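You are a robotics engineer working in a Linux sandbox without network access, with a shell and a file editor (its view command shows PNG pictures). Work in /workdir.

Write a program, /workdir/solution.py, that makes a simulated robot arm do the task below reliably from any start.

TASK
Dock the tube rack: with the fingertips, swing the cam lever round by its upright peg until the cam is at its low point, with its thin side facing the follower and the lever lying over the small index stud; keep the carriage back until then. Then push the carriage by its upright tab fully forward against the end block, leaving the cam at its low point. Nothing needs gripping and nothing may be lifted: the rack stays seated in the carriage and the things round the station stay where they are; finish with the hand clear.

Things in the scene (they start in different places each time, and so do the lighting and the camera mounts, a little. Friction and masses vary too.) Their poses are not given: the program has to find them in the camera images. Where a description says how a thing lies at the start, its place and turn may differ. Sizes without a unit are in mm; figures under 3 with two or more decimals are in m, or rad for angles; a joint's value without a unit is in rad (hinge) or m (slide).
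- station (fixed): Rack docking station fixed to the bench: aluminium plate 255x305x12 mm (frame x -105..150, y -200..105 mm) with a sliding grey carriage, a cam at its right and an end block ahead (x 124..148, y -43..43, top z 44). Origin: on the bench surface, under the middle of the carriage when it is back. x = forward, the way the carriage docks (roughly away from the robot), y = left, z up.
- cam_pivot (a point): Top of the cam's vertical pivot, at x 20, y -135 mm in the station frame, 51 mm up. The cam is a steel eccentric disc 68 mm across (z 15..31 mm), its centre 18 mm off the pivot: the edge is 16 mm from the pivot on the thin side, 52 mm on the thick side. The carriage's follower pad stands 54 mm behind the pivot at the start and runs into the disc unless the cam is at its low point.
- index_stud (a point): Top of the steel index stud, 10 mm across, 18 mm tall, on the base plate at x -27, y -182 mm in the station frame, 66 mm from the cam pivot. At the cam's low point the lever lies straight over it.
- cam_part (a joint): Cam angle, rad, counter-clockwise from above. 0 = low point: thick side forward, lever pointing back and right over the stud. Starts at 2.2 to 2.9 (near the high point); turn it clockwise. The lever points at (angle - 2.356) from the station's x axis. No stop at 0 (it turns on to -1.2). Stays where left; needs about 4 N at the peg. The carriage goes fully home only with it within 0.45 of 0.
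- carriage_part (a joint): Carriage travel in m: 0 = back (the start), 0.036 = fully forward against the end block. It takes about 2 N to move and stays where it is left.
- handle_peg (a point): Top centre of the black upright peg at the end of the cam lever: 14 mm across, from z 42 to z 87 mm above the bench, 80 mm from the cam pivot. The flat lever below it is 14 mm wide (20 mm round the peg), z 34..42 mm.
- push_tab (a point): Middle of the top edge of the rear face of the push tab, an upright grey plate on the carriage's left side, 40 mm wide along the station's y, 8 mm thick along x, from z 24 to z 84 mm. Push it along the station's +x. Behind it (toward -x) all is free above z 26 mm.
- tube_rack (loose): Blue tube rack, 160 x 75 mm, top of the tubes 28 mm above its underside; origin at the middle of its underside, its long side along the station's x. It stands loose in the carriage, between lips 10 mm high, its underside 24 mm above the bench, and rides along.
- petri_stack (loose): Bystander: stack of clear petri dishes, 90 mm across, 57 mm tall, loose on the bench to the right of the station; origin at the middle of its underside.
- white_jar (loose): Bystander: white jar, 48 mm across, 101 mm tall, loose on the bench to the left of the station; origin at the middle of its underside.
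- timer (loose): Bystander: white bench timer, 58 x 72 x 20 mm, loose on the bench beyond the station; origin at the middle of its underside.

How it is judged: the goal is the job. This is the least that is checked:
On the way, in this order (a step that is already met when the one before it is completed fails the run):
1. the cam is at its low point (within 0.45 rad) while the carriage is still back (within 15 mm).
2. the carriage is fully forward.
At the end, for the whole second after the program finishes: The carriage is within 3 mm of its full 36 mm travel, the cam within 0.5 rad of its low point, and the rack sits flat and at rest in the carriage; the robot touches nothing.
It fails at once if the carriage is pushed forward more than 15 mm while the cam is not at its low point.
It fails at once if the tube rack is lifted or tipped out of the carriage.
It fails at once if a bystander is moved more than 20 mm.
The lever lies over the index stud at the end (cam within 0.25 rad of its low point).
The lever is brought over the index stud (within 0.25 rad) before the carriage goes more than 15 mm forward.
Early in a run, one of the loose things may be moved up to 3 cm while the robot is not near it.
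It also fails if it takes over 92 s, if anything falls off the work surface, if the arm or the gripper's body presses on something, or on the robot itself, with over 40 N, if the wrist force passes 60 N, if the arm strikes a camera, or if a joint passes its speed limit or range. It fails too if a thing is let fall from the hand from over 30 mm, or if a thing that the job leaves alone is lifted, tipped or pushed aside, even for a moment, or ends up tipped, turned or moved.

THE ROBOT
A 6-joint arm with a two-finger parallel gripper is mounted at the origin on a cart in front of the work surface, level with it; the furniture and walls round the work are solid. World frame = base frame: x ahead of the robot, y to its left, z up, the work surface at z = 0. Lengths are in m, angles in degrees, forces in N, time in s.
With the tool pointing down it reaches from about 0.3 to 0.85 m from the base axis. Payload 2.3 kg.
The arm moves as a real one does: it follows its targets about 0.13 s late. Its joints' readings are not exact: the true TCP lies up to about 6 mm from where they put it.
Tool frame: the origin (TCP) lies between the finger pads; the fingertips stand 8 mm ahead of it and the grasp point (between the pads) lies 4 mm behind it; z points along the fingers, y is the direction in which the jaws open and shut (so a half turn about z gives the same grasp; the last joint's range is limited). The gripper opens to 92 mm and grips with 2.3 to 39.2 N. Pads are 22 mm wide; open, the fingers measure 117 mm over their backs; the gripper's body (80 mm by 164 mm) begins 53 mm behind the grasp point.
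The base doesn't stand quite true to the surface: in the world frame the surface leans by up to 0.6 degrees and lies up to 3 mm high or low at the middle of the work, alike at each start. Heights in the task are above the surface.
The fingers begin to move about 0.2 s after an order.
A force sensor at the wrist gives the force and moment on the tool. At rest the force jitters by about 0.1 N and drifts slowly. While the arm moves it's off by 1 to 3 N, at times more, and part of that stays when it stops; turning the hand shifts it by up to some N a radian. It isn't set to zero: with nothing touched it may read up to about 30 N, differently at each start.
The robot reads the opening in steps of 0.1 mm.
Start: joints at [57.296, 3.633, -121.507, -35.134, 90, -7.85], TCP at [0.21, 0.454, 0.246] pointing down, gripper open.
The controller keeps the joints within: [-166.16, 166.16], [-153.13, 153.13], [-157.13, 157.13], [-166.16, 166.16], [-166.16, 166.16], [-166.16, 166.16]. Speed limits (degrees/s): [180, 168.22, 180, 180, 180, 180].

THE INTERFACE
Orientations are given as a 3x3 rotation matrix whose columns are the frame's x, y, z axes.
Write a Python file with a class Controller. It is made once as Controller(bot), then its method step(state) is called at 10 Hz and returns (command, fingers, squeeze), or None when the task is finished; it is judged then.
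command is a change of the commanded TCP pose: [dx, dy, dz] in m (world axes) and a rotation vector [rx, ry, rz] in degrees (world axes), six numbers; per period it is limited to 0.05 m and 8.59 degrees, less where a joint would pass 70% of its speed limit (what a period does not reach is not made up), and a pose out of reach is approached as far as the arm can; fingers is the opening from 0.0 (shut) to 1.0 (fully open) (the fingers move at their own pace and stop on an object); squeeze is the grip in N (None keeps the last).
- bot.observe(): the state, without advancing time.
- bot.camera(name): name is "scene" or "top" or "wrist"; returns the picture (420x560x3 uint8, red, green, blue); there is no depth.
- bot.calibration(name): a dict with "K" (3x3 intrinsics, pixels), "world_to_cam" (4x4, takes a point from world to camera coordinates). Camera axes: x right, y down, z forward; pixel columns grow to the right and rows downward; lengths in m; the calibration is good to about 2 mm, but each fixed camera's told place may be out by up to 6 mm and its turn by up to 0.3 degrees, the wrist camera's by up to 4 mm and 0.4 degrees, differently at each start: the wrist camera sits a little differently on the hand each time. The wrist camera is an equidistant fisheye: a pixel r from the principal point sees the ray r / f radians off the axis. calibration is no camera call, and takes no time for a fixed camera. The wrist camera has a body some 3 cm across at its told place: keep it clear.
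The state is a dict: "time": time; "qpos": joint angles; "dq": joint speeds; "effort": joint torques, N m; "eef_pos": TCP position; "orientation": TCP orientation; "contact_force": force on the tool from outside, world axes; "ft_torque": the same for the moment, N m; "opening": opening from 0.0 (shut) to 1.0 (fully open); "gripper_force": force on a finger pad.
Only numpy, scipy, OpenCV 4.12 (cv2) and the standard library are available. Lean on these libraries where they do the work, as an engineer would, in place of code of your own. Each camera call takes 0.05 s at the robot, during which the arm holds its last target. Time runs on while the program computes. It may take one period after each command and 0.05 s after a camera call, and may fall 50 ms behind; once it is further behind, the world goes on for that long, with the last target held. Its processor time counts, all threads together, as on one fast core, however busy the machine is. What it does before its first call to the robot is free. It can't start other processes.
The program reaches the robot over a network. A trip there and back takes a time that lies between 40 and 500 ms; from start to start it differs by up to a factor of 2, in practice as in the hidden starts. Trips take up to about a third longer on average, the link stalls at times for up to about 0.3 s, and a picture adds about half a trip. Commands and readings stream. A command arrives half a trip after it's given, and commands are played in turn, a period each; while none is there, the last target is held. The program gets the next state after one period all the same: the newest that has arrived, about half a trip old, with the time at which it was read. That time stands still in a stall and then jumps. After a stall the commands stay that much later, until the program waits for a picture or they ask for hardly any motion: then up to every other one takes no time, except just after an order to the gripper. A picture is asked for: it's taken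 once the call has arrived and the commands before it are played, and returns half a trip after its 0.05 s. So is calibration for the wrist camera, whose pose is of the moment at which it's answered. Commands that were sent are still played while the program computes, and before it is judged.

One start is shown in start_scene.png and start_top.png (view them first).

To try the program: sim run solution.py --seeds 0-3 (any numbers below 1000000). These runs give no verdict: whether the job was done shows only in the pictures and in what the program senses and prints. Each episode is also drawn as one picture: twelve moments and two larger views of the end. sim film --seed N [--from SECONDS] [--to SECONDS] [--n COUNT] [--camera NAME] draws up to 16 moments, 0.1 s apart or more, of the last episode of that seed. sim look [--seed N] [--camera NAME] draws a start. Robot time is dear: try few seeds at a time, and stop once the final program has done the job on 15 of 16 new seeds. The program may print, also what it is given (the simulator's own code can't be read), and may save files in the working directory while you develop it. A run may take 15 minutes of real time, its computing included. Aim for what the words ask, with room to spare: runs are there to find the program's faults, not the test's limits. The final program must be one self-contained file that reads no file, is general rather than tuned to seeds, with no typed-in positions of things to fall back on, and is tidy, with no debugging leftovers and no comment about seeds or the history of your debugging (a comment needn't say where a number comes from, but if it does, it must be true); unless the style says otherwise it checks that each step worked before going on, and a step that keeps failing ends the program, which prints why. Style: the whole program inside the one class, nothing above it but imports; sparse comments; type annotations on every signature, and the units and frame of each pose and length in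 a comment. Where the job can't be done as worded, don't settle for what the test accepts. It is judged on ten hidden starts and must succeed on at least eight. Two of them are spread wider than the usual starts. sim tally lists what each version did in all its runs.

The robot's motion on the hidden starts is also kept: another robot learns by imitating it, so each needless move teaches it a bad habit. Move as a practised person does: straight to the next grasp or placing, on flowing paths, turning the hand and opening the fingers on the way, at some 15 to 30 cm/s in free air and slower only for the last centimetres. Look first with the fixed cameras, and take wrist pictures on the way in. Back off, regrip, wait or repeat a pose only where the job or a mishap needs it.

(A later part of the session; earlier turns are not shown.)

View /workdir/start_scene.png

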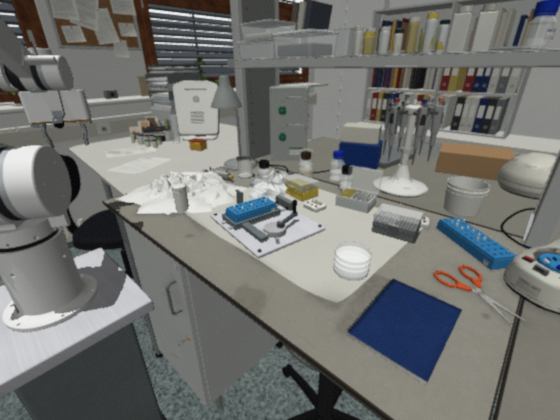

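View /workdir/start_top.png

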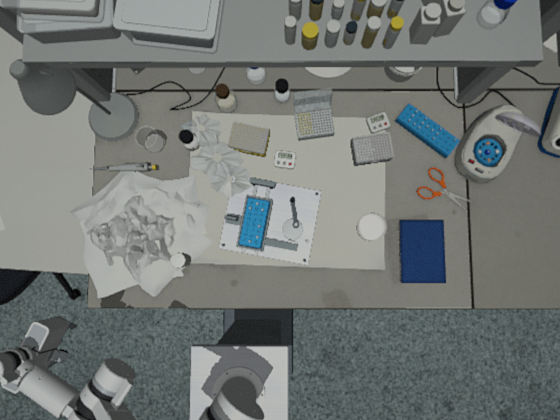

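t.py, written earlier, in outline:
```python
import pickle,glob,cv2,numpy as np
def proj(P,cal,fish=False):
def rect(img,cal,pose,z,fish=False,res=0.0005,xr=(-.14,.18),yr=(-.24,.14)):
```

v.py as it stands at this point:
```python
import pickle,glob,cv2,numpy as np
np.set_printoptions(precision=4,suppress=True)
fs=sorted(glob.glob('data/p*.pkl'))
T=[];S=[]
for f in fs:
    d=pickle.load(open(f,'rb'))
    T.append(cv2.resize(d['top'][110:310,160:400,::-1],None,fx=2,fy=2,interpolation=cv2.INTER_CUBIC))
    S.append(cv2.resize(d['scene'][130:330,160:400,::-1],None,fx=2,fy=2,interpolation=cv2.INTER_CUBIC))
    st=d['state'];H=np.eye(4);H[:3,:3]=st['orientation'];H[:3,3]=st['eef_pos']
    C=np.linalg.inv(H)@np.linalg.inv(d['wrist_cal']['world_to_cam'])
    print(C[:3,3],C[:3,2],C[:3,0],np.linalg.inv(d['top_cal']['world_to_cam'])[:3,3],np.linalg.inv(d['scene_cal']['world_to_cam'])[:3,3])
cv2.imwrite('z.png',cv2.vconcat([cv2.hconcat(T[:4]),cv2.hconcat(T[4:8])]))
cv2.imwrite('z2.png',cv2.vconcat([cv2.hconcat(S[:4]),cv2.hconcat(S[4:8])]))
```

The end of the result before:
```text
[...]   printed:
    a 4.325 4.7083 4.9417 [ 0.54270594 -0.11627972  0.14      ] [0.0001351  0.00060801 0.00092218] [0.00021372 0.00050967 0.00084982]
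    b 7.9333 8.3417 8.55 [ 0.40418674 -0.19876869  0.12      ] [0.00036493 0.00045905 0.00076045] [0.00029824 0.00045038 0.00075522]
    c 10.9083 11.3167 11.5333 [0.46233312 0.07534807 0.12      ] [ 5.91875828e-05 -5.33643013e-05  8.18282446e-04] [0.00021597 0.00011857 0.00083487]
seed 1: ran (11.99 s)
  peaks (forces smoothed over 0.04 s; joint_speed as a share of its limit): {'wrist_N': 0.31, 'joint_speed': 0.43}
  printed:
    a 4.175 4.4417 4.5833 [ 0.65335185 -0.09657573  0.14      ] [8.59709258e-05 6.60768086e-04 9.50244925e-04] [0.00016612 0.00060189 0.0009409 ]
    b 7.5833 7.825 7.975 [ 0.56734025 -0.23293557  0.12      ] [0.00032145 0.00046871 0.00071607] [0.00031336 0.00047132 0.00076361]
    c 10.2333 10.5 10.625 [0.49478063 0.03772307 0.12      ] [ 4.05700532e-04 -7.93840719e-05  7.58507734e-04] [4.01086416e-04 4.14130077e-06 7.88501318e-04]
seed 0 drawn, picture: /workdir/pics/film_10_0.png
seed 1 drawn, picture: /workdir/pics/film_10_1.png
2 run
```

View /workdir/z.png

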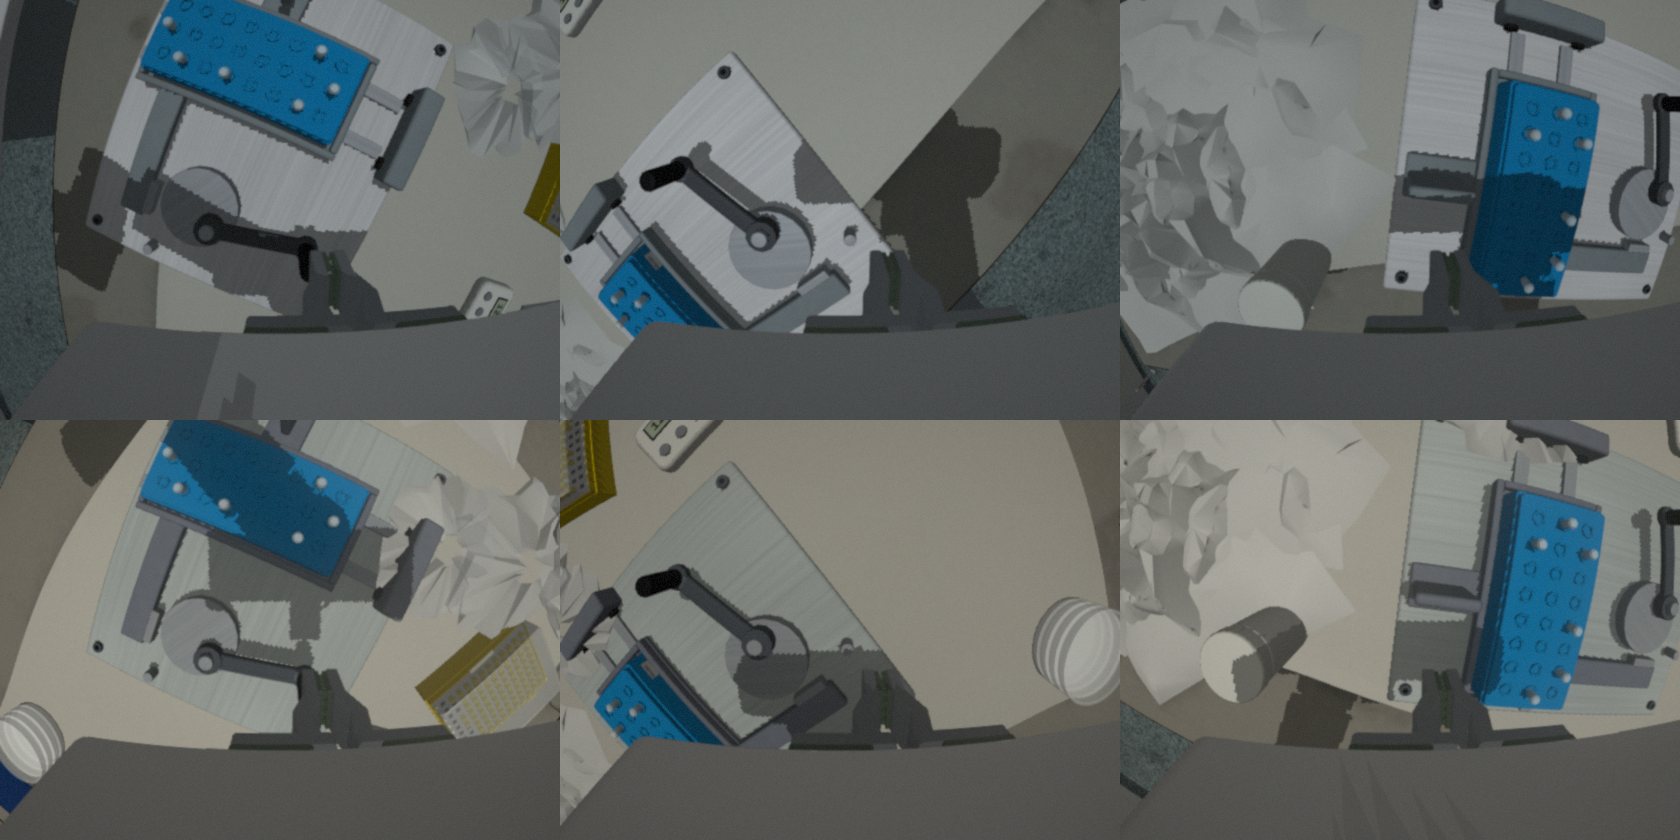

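```bash
cd /workdir; cat > v3.py <<'E'
from t import *
d=pickle.load(open(sorted(glob.glob('data/q*.pkl'))[0],'rb'))
b=d['top'][2]
rows=[]
for z in (.024,.045):
  R=[rect(d[k][0],d[k][1],b,z,True,xr=(-.12,.18),yr=(-.22,.11)) for k in 'abc']
  R=[cv2.convertScaleAbs(r,alpha=1.5) for r in R]
  for r in R:
    for k in range(0,760,100): cv2.line(r,(k+20,0),(k+20,640),(255,0,0),1)
    for k in range(0,760,100): cv2.line(r,(0,k+60),(760,k+60),(255,0,0),1)
  rows.append(cv2.hconcat(R))
cv2.imwrite('z.png',cv2.vconcat(rows)[...,::-1])
L=d['log']
for st,p in L[:50:2]: print(round(st['time'],2),p,st['eef_pos'],st['contact_force'],round(st['opening'],2))
cv2.imwrite('z2.png',cv2.resize(cv2.convertScaleAbs(d['b'][0][220:340,240:440,::-1],alpha=2),None,fx=6,fy=6,interpolation=cv2.INTER_CUBIC))
E
python3 v3.py
```

View /workdir/z.png

View /workdir/z2.png

View /workdir/pics/film_10_0.png

```text
0.0 None [0.2099 0.4533 0.2457] [  4.2364   8.1242 -13.6069] 1.0
0.51 [0.2103 0.4526 0.2456] [0.2099 0.4533 0.2457] [  4.2149   8.1403 -13.6962] 1.0
0.7 [0.2127 0.4484 0.2448] [0.21   0.4535 0.2459] [  3.8254   8.1246 -13.5925] 1.0
0.93 [0.2187 0.4381 0.2429] [0.2107 0.4522 0.2458] [  4.1686   8.089  -14.0415] 0.79
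1.1 [0.2292 0.4203 0.2396] [0.2132 0.4484 0.2454] [  4.1337   8.2988 -13.8016] 0.54
1.3 [0.2443 0.3943 0.2347] [0.2196 0.4375 0.2434] [  3.0975   8.1727 -13.7565] 0.25
1.52 [0.2642 0.3604 0.2285] [0.2319 0.4165 0.2396] [  3.4254   9.0009 -13.2669] 0.01
1.72 [0.2882 0.3193 0.2208] [0.2471 0.3906 0.2349] [  4.5596   9.7983 -13.7986] 0.0
1.9 [0.3155 0.2725 0.2121] [0.2655 0.3591 0.2291] [  4.6107   8.0482 -13.5873] 0.0
2.12 [0.3453 0.2215 0.2027] [0.2917 0.3143 0.2209] [  3.1611   7.9872 -12.4264] 0.0
2.28 [0.3763 0.1685 0.1928] [0.3145 0.2752 0.2137] [  5.0627   9.7185 -12.9792] 0.0
2.52 [0.4073 0.1155 0.183 ] [0.3493 0.216  0.2035] [  2.8291   7.7679 -14.1108] 0.0
2.7 [0.4371 0.0645 0.1735] [0.3775 0.1674 0.1944] [  3.8301   9.472  -14.7224] 0.0
2.91 [0.4644 0.0177 0.1649] [0.4082 0.1121 0.1828] [  4.5036   7.478  -14.1107] 0.0
3.13 [ 0.4884 -0.0234  0.1572] [0.4413 0.0556 0.1723] [  3.5885   8.255  -13.6501] 0.0
3.32 [ 0.5083 -0.0573  0.1509] [0.4659 0.0134 0.1644] [  5.0502   5.9558 -13.8269] 0.0
3.52 [ 0.5234 -0.0833  0.1461] [ 0.4903 -0.0285  0.1565] [  4.5918   8.0778 -14.6128] 0.0
3.73 [ 0.5338 -0.1011  0.1428] [ 0.5099 -0.0614  0.151 ] [  2.6099   7.8913 -13.5071] 0.0
3.92 [ 0.5399 -0.1114  0.1409] [ 0.5245 -0.0862  0.1465] [  3.2359   8.3836 -14.1324] 0.0
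4.12 [ 0.5423 -0.1156  0.1401] [ 0.5345 -0.102   0.1436] [  4.1593   7.2805 -13.5342] 0.0
4.33 [ 0.5427 -0.1163  0.14  ] [ 0.5404 -0.1116  0.1416] [  3.2386   8.1343 -13.8326] 0.0
5.13 [ 0.5423 -0.1165  0.1399] [ 0.5429 -0.1158  0.1408] [  3.3706   8.0612 -13.6824] 0.0
5.33 [ 0.54   -0.1179  0.1396] [ 0.5429 -0.1159  0.1408] [  3.456    8.1011 -13.6685] 0.0
5.53 [ 0.5347 -0.1211  0.1388] [ 0.5427 -0.1165  0.1407] [  3.662    7.8917 -13.1853] 0.0
5.72 [ 0.5258 -0.1263  0.1376] [ 0.5395 -0.1179  0.1397] [  4.0704   7.3095 -13.1733] 0.0
```

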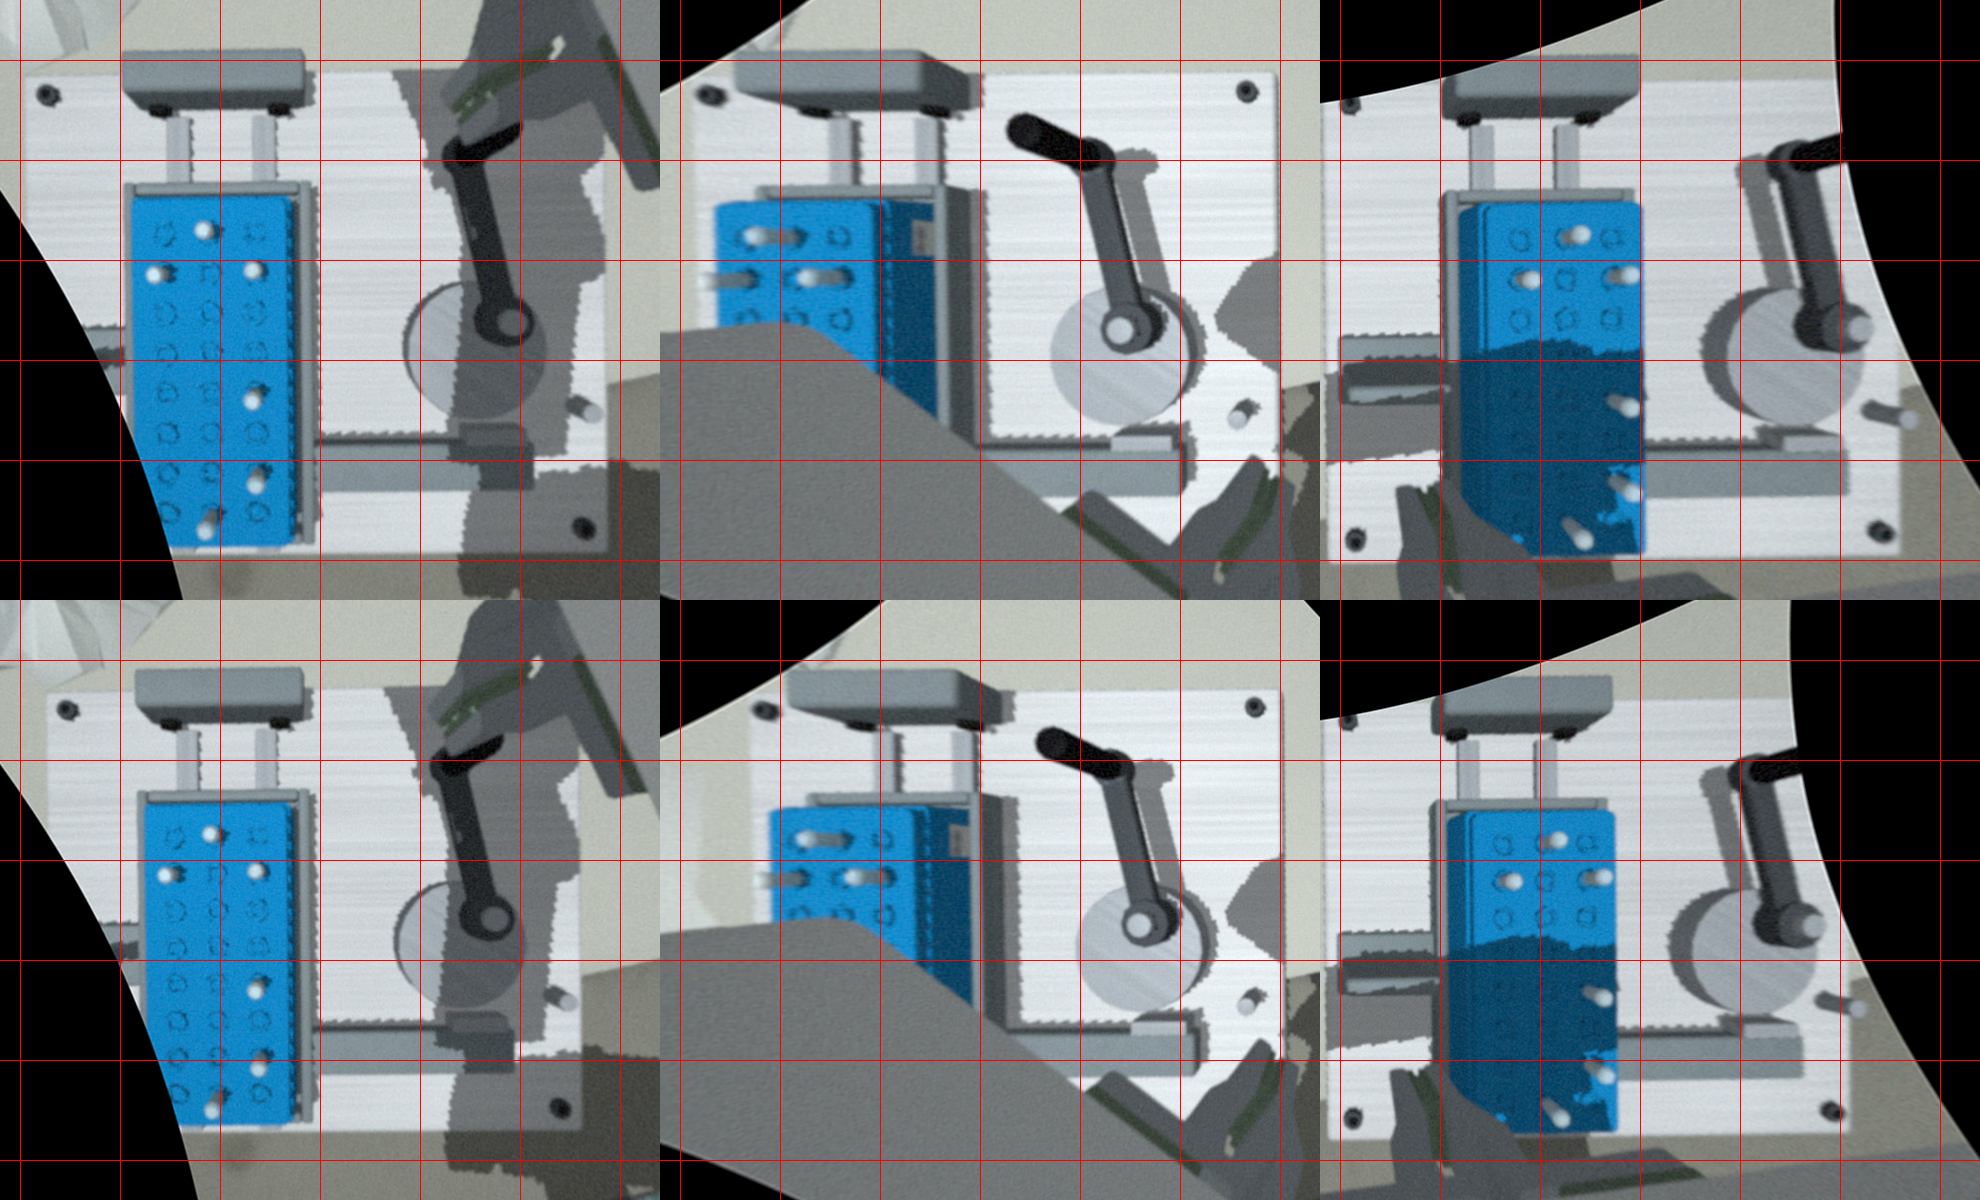

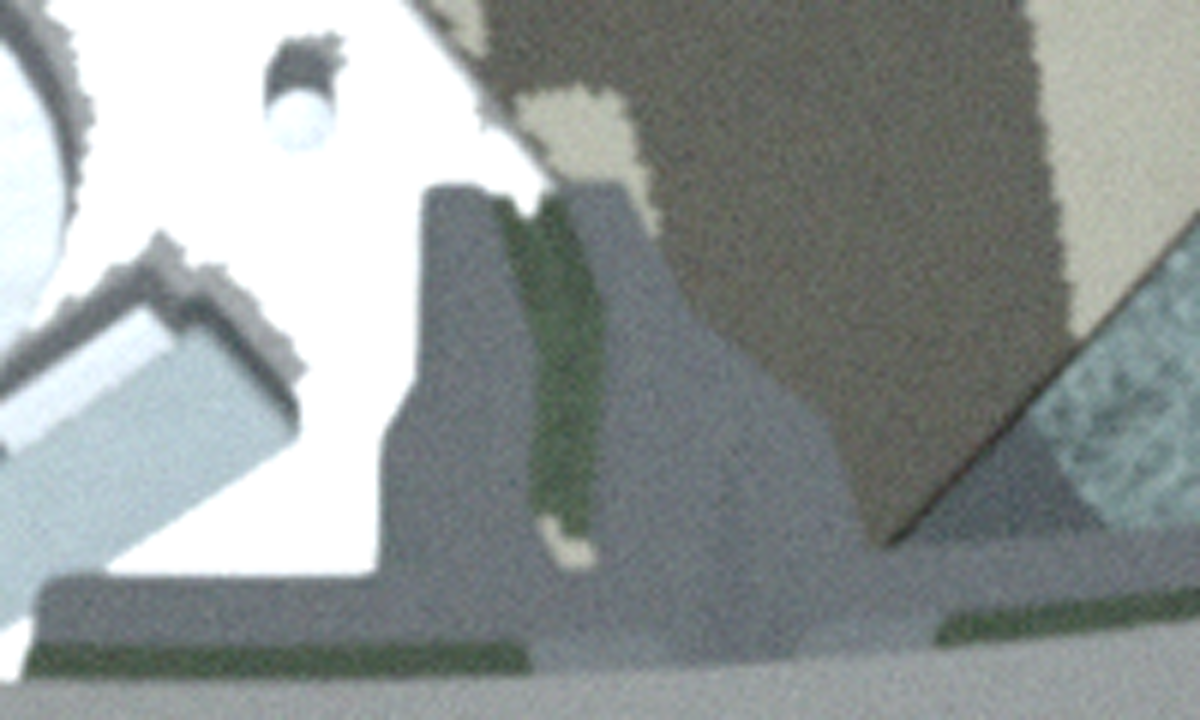

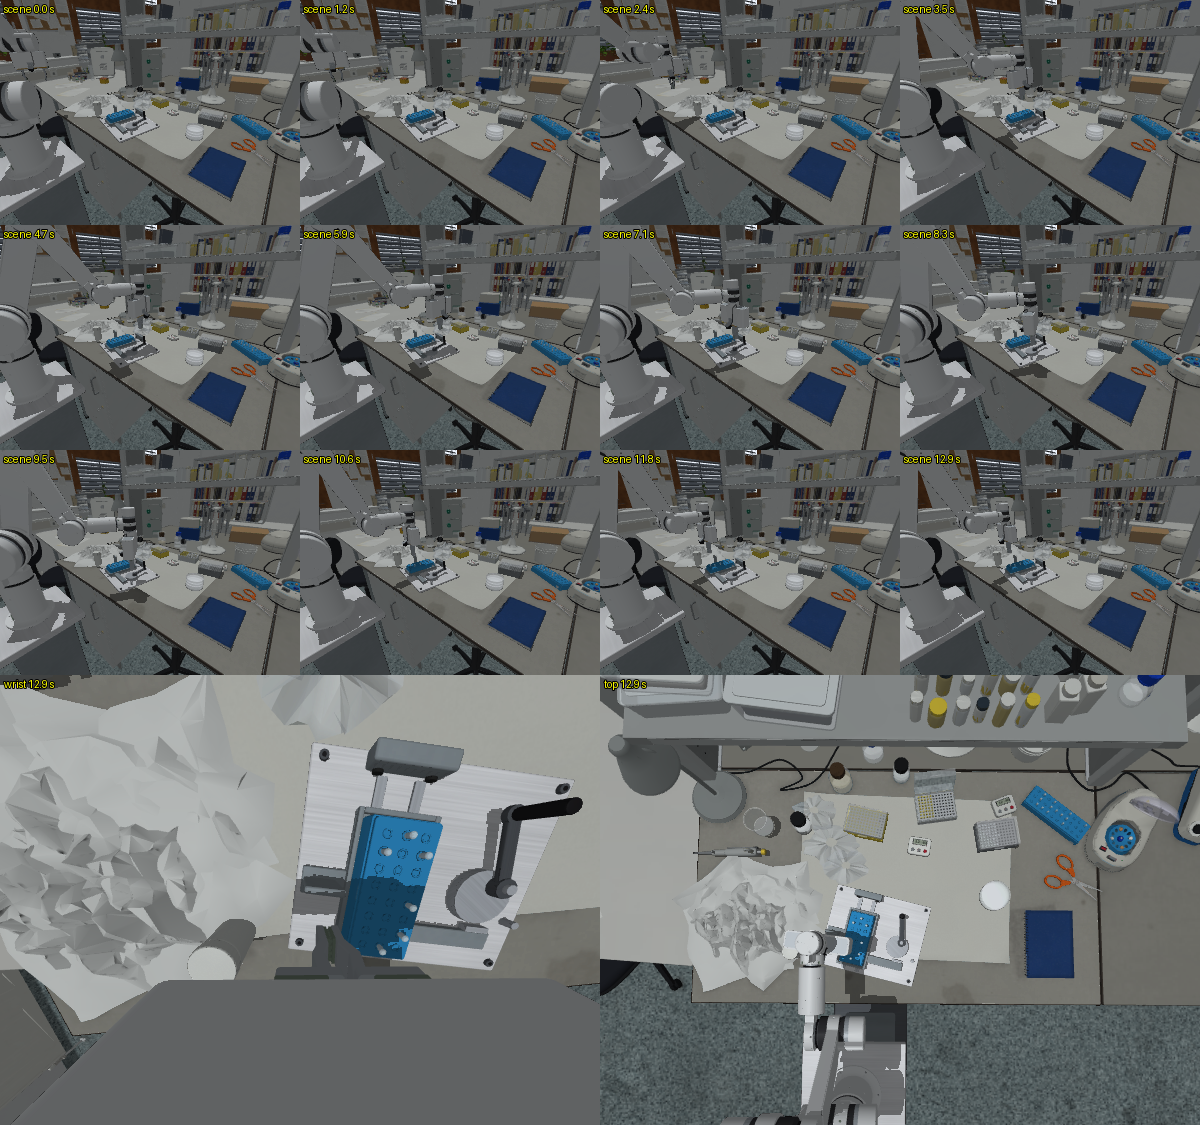

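```bash
cd /workdir; cat > solution.py <<'E'
from typing import Any, Callable, Generator, Optional

import cv2
import numpy as np
from scipy.optimize import least_squares
from scipy.spatial.transform import Rotation


class Controller:
    """Swings the cam lever over its stud, then pushes the carriage home, with shut fingertips.

    Lengths are in m and angles in rad unless a comment says otherwise.
    A fit is [x, y, z, roll, pitch, yaw] of the station (world frame), cam angle, carriage travel.
    A hand pose is [x, y, z, yaw] of the TCP (world frame), pointing down; yaw is that of tool x.
    A view is a dict: a camera's calibration, its log-brightness image and its mask of usable pixels.
    """

    Command = tuple[np.ndarray, float, float]
    Motion = Generator[Command, None, Any]

    YAW, CAM, TRAVEL = 5, 6, 7  # places in a fit
    BASE, CARRIAGE, LEVER = 0, 1, 2  # the station's rigid parts
    PERIOD = 0.1  # s
    TRIES = 3

    # Station frame, m and rad.
    PIVOT = np.array([0.020, -0.135])
    LEVER_LENGTH = 0.080
    LEVER_AT_LOW = -2.356
    PEG_RADIUS = 0.007
    TAB = np.array([-0.004, 0.075])  # middle of the rear face, carriage back
    STROKE = 0.036
    PUSH_Z = 0.072  # TCP height for pushing: the tips stay above the lever, rack and dishes
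    CLEAR_Z = 0.122  # TCP height at which the tips pass over the peg, the tab and the jar
    LOOK_Z = 0.140  # TCP height for wrist pictures in free air

    FACE = 0.010  # m along tool x from the TCP to the pushing side of the shut fingers
    STANDOFF = 0.014  # m left between the fingers and a part on the way down or up
    CAM_TOLERANCE = 0.12  # rad
    TRAVEL_TOLERANCE = 0.0025  # m
    STOP_FORCE = 7.0  # N, the carriage has met the end block
    JAM_FORCE = 22.0  # N, something is in the way

    def __init__(self, bot: Any) -> None:
        self.bot = bot
        self.build_outline()

    # ---- Vision ----

    def build_outline(self) -> None:
        """Samples the outlines of the station's upright prisms; normals point from dark to light."""
        rows = []

        # Arguments in mm: station frame, or for the lever about the pivot with x along the lever.
        def side(part: int, a: tuple, b: tuple, heights: tuple) -> None:
            run = np.subtract(b, a)
            length = np.linalg.norm(run)
            for point in np.linspace(a, b, int(length / 5) + 2)[1:-1]:
                rows.append([part, *point, *heights, run[1] / length, -run[0] / length])

        def chain(part: int, corners: list, heights: tuple) -> None:
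            for a, b in zip(corners, corners[1:]):
                side(part, a, b, heights)

        def ring(part: int, centre: tuple, radius: float, heights: tuple, dark: int = 1) -> None:
            for turn in np.linspace(0, 2 * np.pi, 16, endpoint=False):
                out = np.array([np.cos(turn), np.sin(turn)])
                rows.append([part, *(centre + radius * out), *heights, *(dark * out)])

        for screw in ((136, 91), (136, -186), (-91, 91), (-91, -186)):
            ring(self.BASE, screw, 5, (12, 15))
        ring(self.BASE, 1000 * self.PIVOT, 6, (51, 51), dark=-1)
        ring(self.BASE, 1000 * self.PIVOT, 12, (31, 46))
        chain(self.BASE, [(124, -43), (148, -43), (148, 43), (124, 43)], (12, 44))
        chain(self.CARRIAGE, [(-40, -45), (88, -45), (88, 45), (17, 45)], (16, 34))
        chain(self.CARRIAGE, [(-17, 45), (-88, 45), (-88, -45)], (16, 34))
        chain(self.CARRIAGE, [(-65, -47), (-65, -156), (-41, -156)], (16, 26))
        side(self.CARRIAGE, (-41, -115), (-41, -47), (16, 26))
        side(self.CARRIAGE, (17, 47), (17, 97), (16, 24))
        side(self.CARRIAGE, (-17, 97), (-17, 47), (16, 24))
        side(self.LEVER, (12, -7), (72, -7), (34, 42))
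        side(self.LEVER, (72, 7), (12, 7), (34, 42))
        ring(self.LEVER, (80, 0), 7, (87, 87))
        table = np.array(rows)
        self.parts = table[:, 0].astype(int)
        self.points = (table[:, 1] + 1j * table[:, 2]) / 1000  # m, x + iy
        self.heights = table[:, 3:5] / 1000  # m, foot and top
        self.normals = table[:, 5] + 1j * table[:, 6]

    @staticmethod
    def to_world(fit: np.ndarray, points: np.ndarray) -> np.ndarray:
        """Takes points (m) from the station frame to the world frame."""
        return points @ Rotation.from_euler("xyz", fit[3:6]).as_matrix().T + fit[:3]

    @staticmethod
    def project(view: dict, points: np.ndarray) -> np.ndarray:
        """Pixels of points (m, world frame)."""
        local = points @ view["world_to_cam"][:3, :3].T + view["world_to_cam"][:3, 3]
        depth = local[..., 2:]
        if view["fisheye"]:
            radius = np.hypot(local[..., :1], local[..., 1:2]) + 1e-9
            depth = radius / np.arctan2(radius, depth)
        return local[..., :2] / depth * view["K"].diagonal()[:2] + view["K"][:2, 2]

    @staticmethod
    def sample(image: np.ndarray, pixels: np.ndarray) -> np.ndarray:
        return cv2.remap(image, pixels.astype(np.float32), None, cv2.INTER_LINEAR)

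    def make_view(self, picture: np.ndarray, calibration: dict, state: Optional[dict]) -> dict:
        """With a state, the picture is the wrist camera's and the hand is masked out of it."""
        view = {key: np.asarray(value) for key, value in calibration.items() if key in ("K", "world_to_cam")}
        view["fisheye"] = state is not None
        view["eye"] = np.linalg.inv(view["world_to_cam"])[:3, 3]
        view["picture"] = picture
        view["log"] = np.log(cv2.GaussianBlur(picture.astype(np.float32).mean(axis=2), (0, 0), 0.6) + 8)
        view["usable"] = np.ones(picture.shape[:2], np.float32)
        if state is not None:
            # Corners (m, tool frame) of the shut fingertips and of the slide they ride on.
            hand = np.array([[0.014, -0.016, 0.010], [0.014, 0.028, 0.010], [0.016, 0, -0.040]])
            corners = self.project(view, hand @ np.transpose(state["orientation"]) + state["eef_pos"])
            (left, tip), (right, _), (_, slide) = corners.astype(int)
            view["usable"][tip:, left:right] = 0
            view["usable"][slide:] = 0
        return view

    def outline(self, view: dict, fit: np.ndarray) -> tuple[np.ndarray, np.ndarray]:
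        """The silhouette's points (m) and unit normals in the world frame, as this camera sees it."""
        lever = self.parts == self.LEVER
        turn = np.where(lever, np.exp(1j * (fit[self.CAM] + self.LEVER_AT_LOW)), 1)
        flat = self.points * turn + lever * complex(*self.PIVOT) + (self.parts == self.CARRIAGE) * fit[self.TRAVEL]
        normals = self.normals * turn
        eye = complex(*(view["eye"] - fit[:3])[:2]) * np.exp(-1j * fit[self.YAW])
        facing = ((eye - flat) * normals.conj()).real > 0
        heights = np.where(facing, self.heights[:, 0], self.heights[:, 1])
        points = self.to_world(fit, np.column_stack([flat.real, flat.imag, heights]))
        normals = normals * np.exp(1j * fit[self.YAW])
        return points, np.column_stack([normals.real, normals.imag, np.zeros(len(normals))])

    def contrast(self, view: dict, points: np.ndarray, normals: np.ndarray, gap: float) -> np.ndarray:
        """Rise in log brightness across edges (world frame), from gap (m) inside to gap outside."""
        inner, outer = (self.project(view, points + sign * gap * normals) for sign in (-1, 1))
        usable = self.sample(view["usable"], inner) * self.sample(view["usable"], outer) > 0.99
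        return np.where(usable, self.sample(view["log"], outer) - self.sample(view["log"], inner), np.nan)

    def best_of(self, view: dict, fits: list, chosen: np.ndarray, gap: float) -> np.ndarray:
        """The fit whose chosen outline points lie best on edges; gap in m."""
        points, normals = np.stack([self.outline(view, fit) for fit in fits], axis=1)[:, :, chosen]
        return fits[np.argmax(np.nansum(np.tanh(self.contrast(view, points, normals, gap) / 0.4), axis=1))]

    def locate(self, view: dict, guess: np.ndarray) -> tuple[np.ndarray, np.ndarray]:
        """Fits the station near a guess; also gives the share of each part's outline that was found."""
        pixel = np.linalg.norm(view["eye"] - guess[:3]) / view["K"][0, 0]  # m at the station
        axes = np.eye(8)
        points, normals = self.outline(view, guess)
        steps = np.arange(-0.021, 0.022, 0.002)
        shifts = np.stack(np.meshgrid(steps, steps, 0), axis=-1).reshape(-1, 1, 3)
        rises = self.contrast(view, points + shifts, normals, 0.003)[:, self.parts != self.LEVER]
        fit = guess + shifts[np.argmax(np.nansum(np.tanh(rises / 0.4), axis=1)), 0] @ axes[:3]

        for index, part, values in (
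            (self.CAM, self.LEVER, np.arange(-1.2, 3.3, 0.04)),
            (self.TRAVEL, self.CARRIAGE, np.arange(0, 0.039, 0.002)),
        ):
            fits = [fit + (value - fit[index]) * axes[index] for value in values]
            fit = self.best_of(view, fits, self.parts == part, 0.003)

        # Height and tilt are held loosely to the level bench.
        stiffness = np.array([0, 0, 1 / 0.006, 1 / 0.012, 1 / 0.012, 0, 0, 0])
        for reach in (0.004 + pixel, 0.002 + pixel, 0.001 + pixel):
            points, normals = self.outline(view, fit)
            offsets = np.linspace(-reach, reach, 25)
            rises = self.contrast(view, points + offsets[:, None, None] * normals, normals, pixel)
            visible = np.isfinite(rises).all(axis=0)
            peaks = np.nan_to_num(rises).argmax(axis=0)
            found = visible & (rises.max(axis=0) > 0.12) & (peaks > 0) & (peaks < len(offsets) - 1)
            edges = points + offsets[peaks, None] * normals
            targets = self.project(view, edges)
            along = self.project(view, edges + pixel * np.cross((0, 0, 1), normals)) - targets
            across = along[:, ::-1] * (1, -1) / np.linalg.norm(along, axis=1, keepdims=True)

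            def misses(trial: np.ndarray) -> np.ndarray:
                moved = self.project(view, self.outline(view, trial)[0]) - targets
                return np.r_[found * np.sum(moved * across, axis=1), stiffness * trial]

            fit = least_squares(misses, fit, loss="cauchy", f_scale=1.0, x_scale=0.01, max_nfev=10).x
        found &= np.abs(misses(fit)[: len(found)]) < 1.5
        self.dbg = found, visible, misses(fit)[: len(found)] * pixel
        support = np.bincount(self.parts, found) / np.maximum(np.bincount(self.parts, visible), 15)
        return fit, support

    def survey(self, view: dict) -> tuple[np.ndarray, np.ndarray]:
        """Tries each rack-sized blue patch of an overhead view as the station's origin."""
        cell = 0.003  # m, of a map of the arm's reach at the height of the rack (world frame)
        grid = np.stack(np.meshgrid(np.arange(0.2, 0.9, cell), np.arange(-0.6, 0.6, cell), 0.045), axis=-1)[:, :, 0]
        colours = cv2.cvtColor(self.sample(view["picture"], self.project(view, grid)), cv2.COLOR_RGB2HSV)
        blue = cv2.inRange(colours, (88, 100, 40), (108, 255, 255))
        results = [(np.zeros(8), np.zeros(3))]
        for contour in cv2.findContours(blue, cv2.RETR_EXTERNAL, cv2.CHAIN_APPROX_SIMPLE)[0]:
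            centre, sides, degrees = cv2.minAreaRect(contour)
            if 0.12 < cell * max(sides) < 0.18 and 0.04 < cell * min(sides) < 0.095:
                yaw = np.radians((degrees + 90 * (sides[0] > sides[1])) % 180 - 90)
                x, y = grid[0, 0, :2] + cell * np.array(centre)
                results.append(self.locate(view, np.array([x, y, 0, 0, 0, yaw, 0, 0])))
        return max(results, key=lambda result: result[1].sum())
E
cat > tv.py <<'E'
import pickle,glob,cv2,numpy as np,time,sys
from solution import Controller
np.set_printoptions(precision=4,suppress=True,linewidth=200)
c=Controller(None)
def draw(v,fit,s=2,crop=None):
    im=cv2.resize(cv2.convertScaleAbs(v['picture'],alpha=1.4),None,fx=s,fy=s,interpolation=cv2.INTER_CUBIC)
    m=cv2.resize(v['usable'],None,fx=s,fy=s)<.5; im[m,0]//=2
    u=c.project(v,c.outline(v,fit)[0])
    for p,f,vis in zip(u,*c.dbg[:2]): cv2.circle(im,tuple(((p+.5)*s-.5).round().astype(int)),1,(0,255,0) if f else (255,0,0) if vis else (255,255,0),-1)
    if crop:
        x,y=(u.mean(0)*s).astype(int); im=im[y-crop:y+crop,x-crop:x+crop]
    return im[...,::-1]
if __name__=="__main__":
  R=[]
  for f in sorted(glob.glob('data/p*.pkl')):
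    d=pickle.load(open(f,'rb'));t=time.process_time()
    v=c.make_view(d['top'],d['top_cal'],None);fit,s=c.survey(v);print(fit,s,time.process_time()-t); c.locate(v,fit)
    R.append(draw(v,fit,4,240))
  cv2.imwrite('z.png',cv2.vconcat([cv2.hconcat(R[:4]),cv2.hconcat(R[4:])]))
  R=[]
  for f in sorted(glob.glob('data/q*.pkl')):
    d=pickle.load(open(f,'rb'))
    g,s=c.survey(c.make_view(*d['top'][:2],None));print('top',g,s);r=[]
    for k in 'abc':
        t=time.process_time();v=c.make_view(*d[k]);fit,s=c.locate(v,g);print(k,fit,s,time.process_time()-t);r.append(draw(v,fit)[:700])
    R.append(cv2.vconcat(r))
  cv2.imwrite('z2.png',cv2.hconcat(R))
E
python3 tv.py
```

View /workdir/z.png

View /workdir/z2.png

```text
[ 0.5465 -0.0267 -0.0077  0.0042 -0.0317  0.2233  2.5995 -0.0016] [0.9669 0.9796 0.875 ] 0.23444212199999992
[ 0.4958 -0.1438 -0.0056 -0.0063 -0.0145  0.0404  2.7399 -0.0006] [0.9835 1.     1.    ] 0.18823512200000003
[ 0.4786 -0.0086 -0.007  -0.0007 -0.0103 -0.2479  2.5905 -0.0003] [0.9835 0.9728 1.    ] 0.1575561940000001
[ 0.5925 -0.1306 -0.0098 -0.0053 -0.0638 -0.2057  2.3934 -0.0012] [0.9421 0.8776 1.    ] 0.10855129900000016
[ 0.5122 -0.0972 -0.02    0.0024 -0.036  -0.215   2.8259 -0.002 ] [0.843  0.7755 1.    ] 0.11359268499999997
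[ 0.5084 -0.2163 -0.0066 -0.0075 -0.0074 -0.0625  2.7018 -0.0022] [0.8512 0.8844 0.9   ] 0.10419330299999974
[ 0.4962  0.0483 -0.0127  0.007  -0.0275 -0.1392  2.7628 -0.0009] [0.9669 0.9524 1.    ] 0.11096751700000018
[ 0.4395 -0.1044 -0.0159 -0.0253 -0.0208 -0.1104  2.2368 -0.0005] [0.9752 0.966  1.    ] 0.12349439900000014
top [ 0.4786 -0.0086 -0.007  -0.0007 -0.0103 -0.2479  2.5905 -0.0003] [0.9835 0.9728 1.    ]
a [ 0.4774 -0.0103 -0.006   0.0178 -0.045  -0.2366  2.5976 -0.0045] [0.6966 0.7712 1.    ] 0.18852383699999997
b [ 0.4774 -0.0046 -0.0042 -0.0183 -0.0395 -0.24    2.5471  0.0004] [0.7303 0.5455 0.6   ] 0.1906671900000001
c [ 0.4743 -0.0037 -0.0015  0.0049  0.0037 -0.2383  2.5243 -0.0004] [0.7612 0.7273 0.4583] 0.16448687300000042
top [ 0.5465 -0.0267 -0.0077  0.0042 -0.0317  0.2233  2.5995 -0.0016] [0.9669 0.9796 0.875 ]
a [ 0.5506 -0.036  -0.0011 -0.0007  0.0001  0.2261  2.5702 -0.0001] [0.8539 0.9921 0.7917] 0.20419784700000054
b [ 0.553  -0.0278 -0.0022 -0.0052 -0.0255  0.2318  2.5558  0.0007] [0.6941 0.8684 0.725 ] 0.17402168699999976
c [ 0.5552 -0.0381 -0.0097  0.0148 -0.0187  0.2062  2.5835 -0.006 ] [0.5714 0.6721 0.7083] 0.1773545460000001
```

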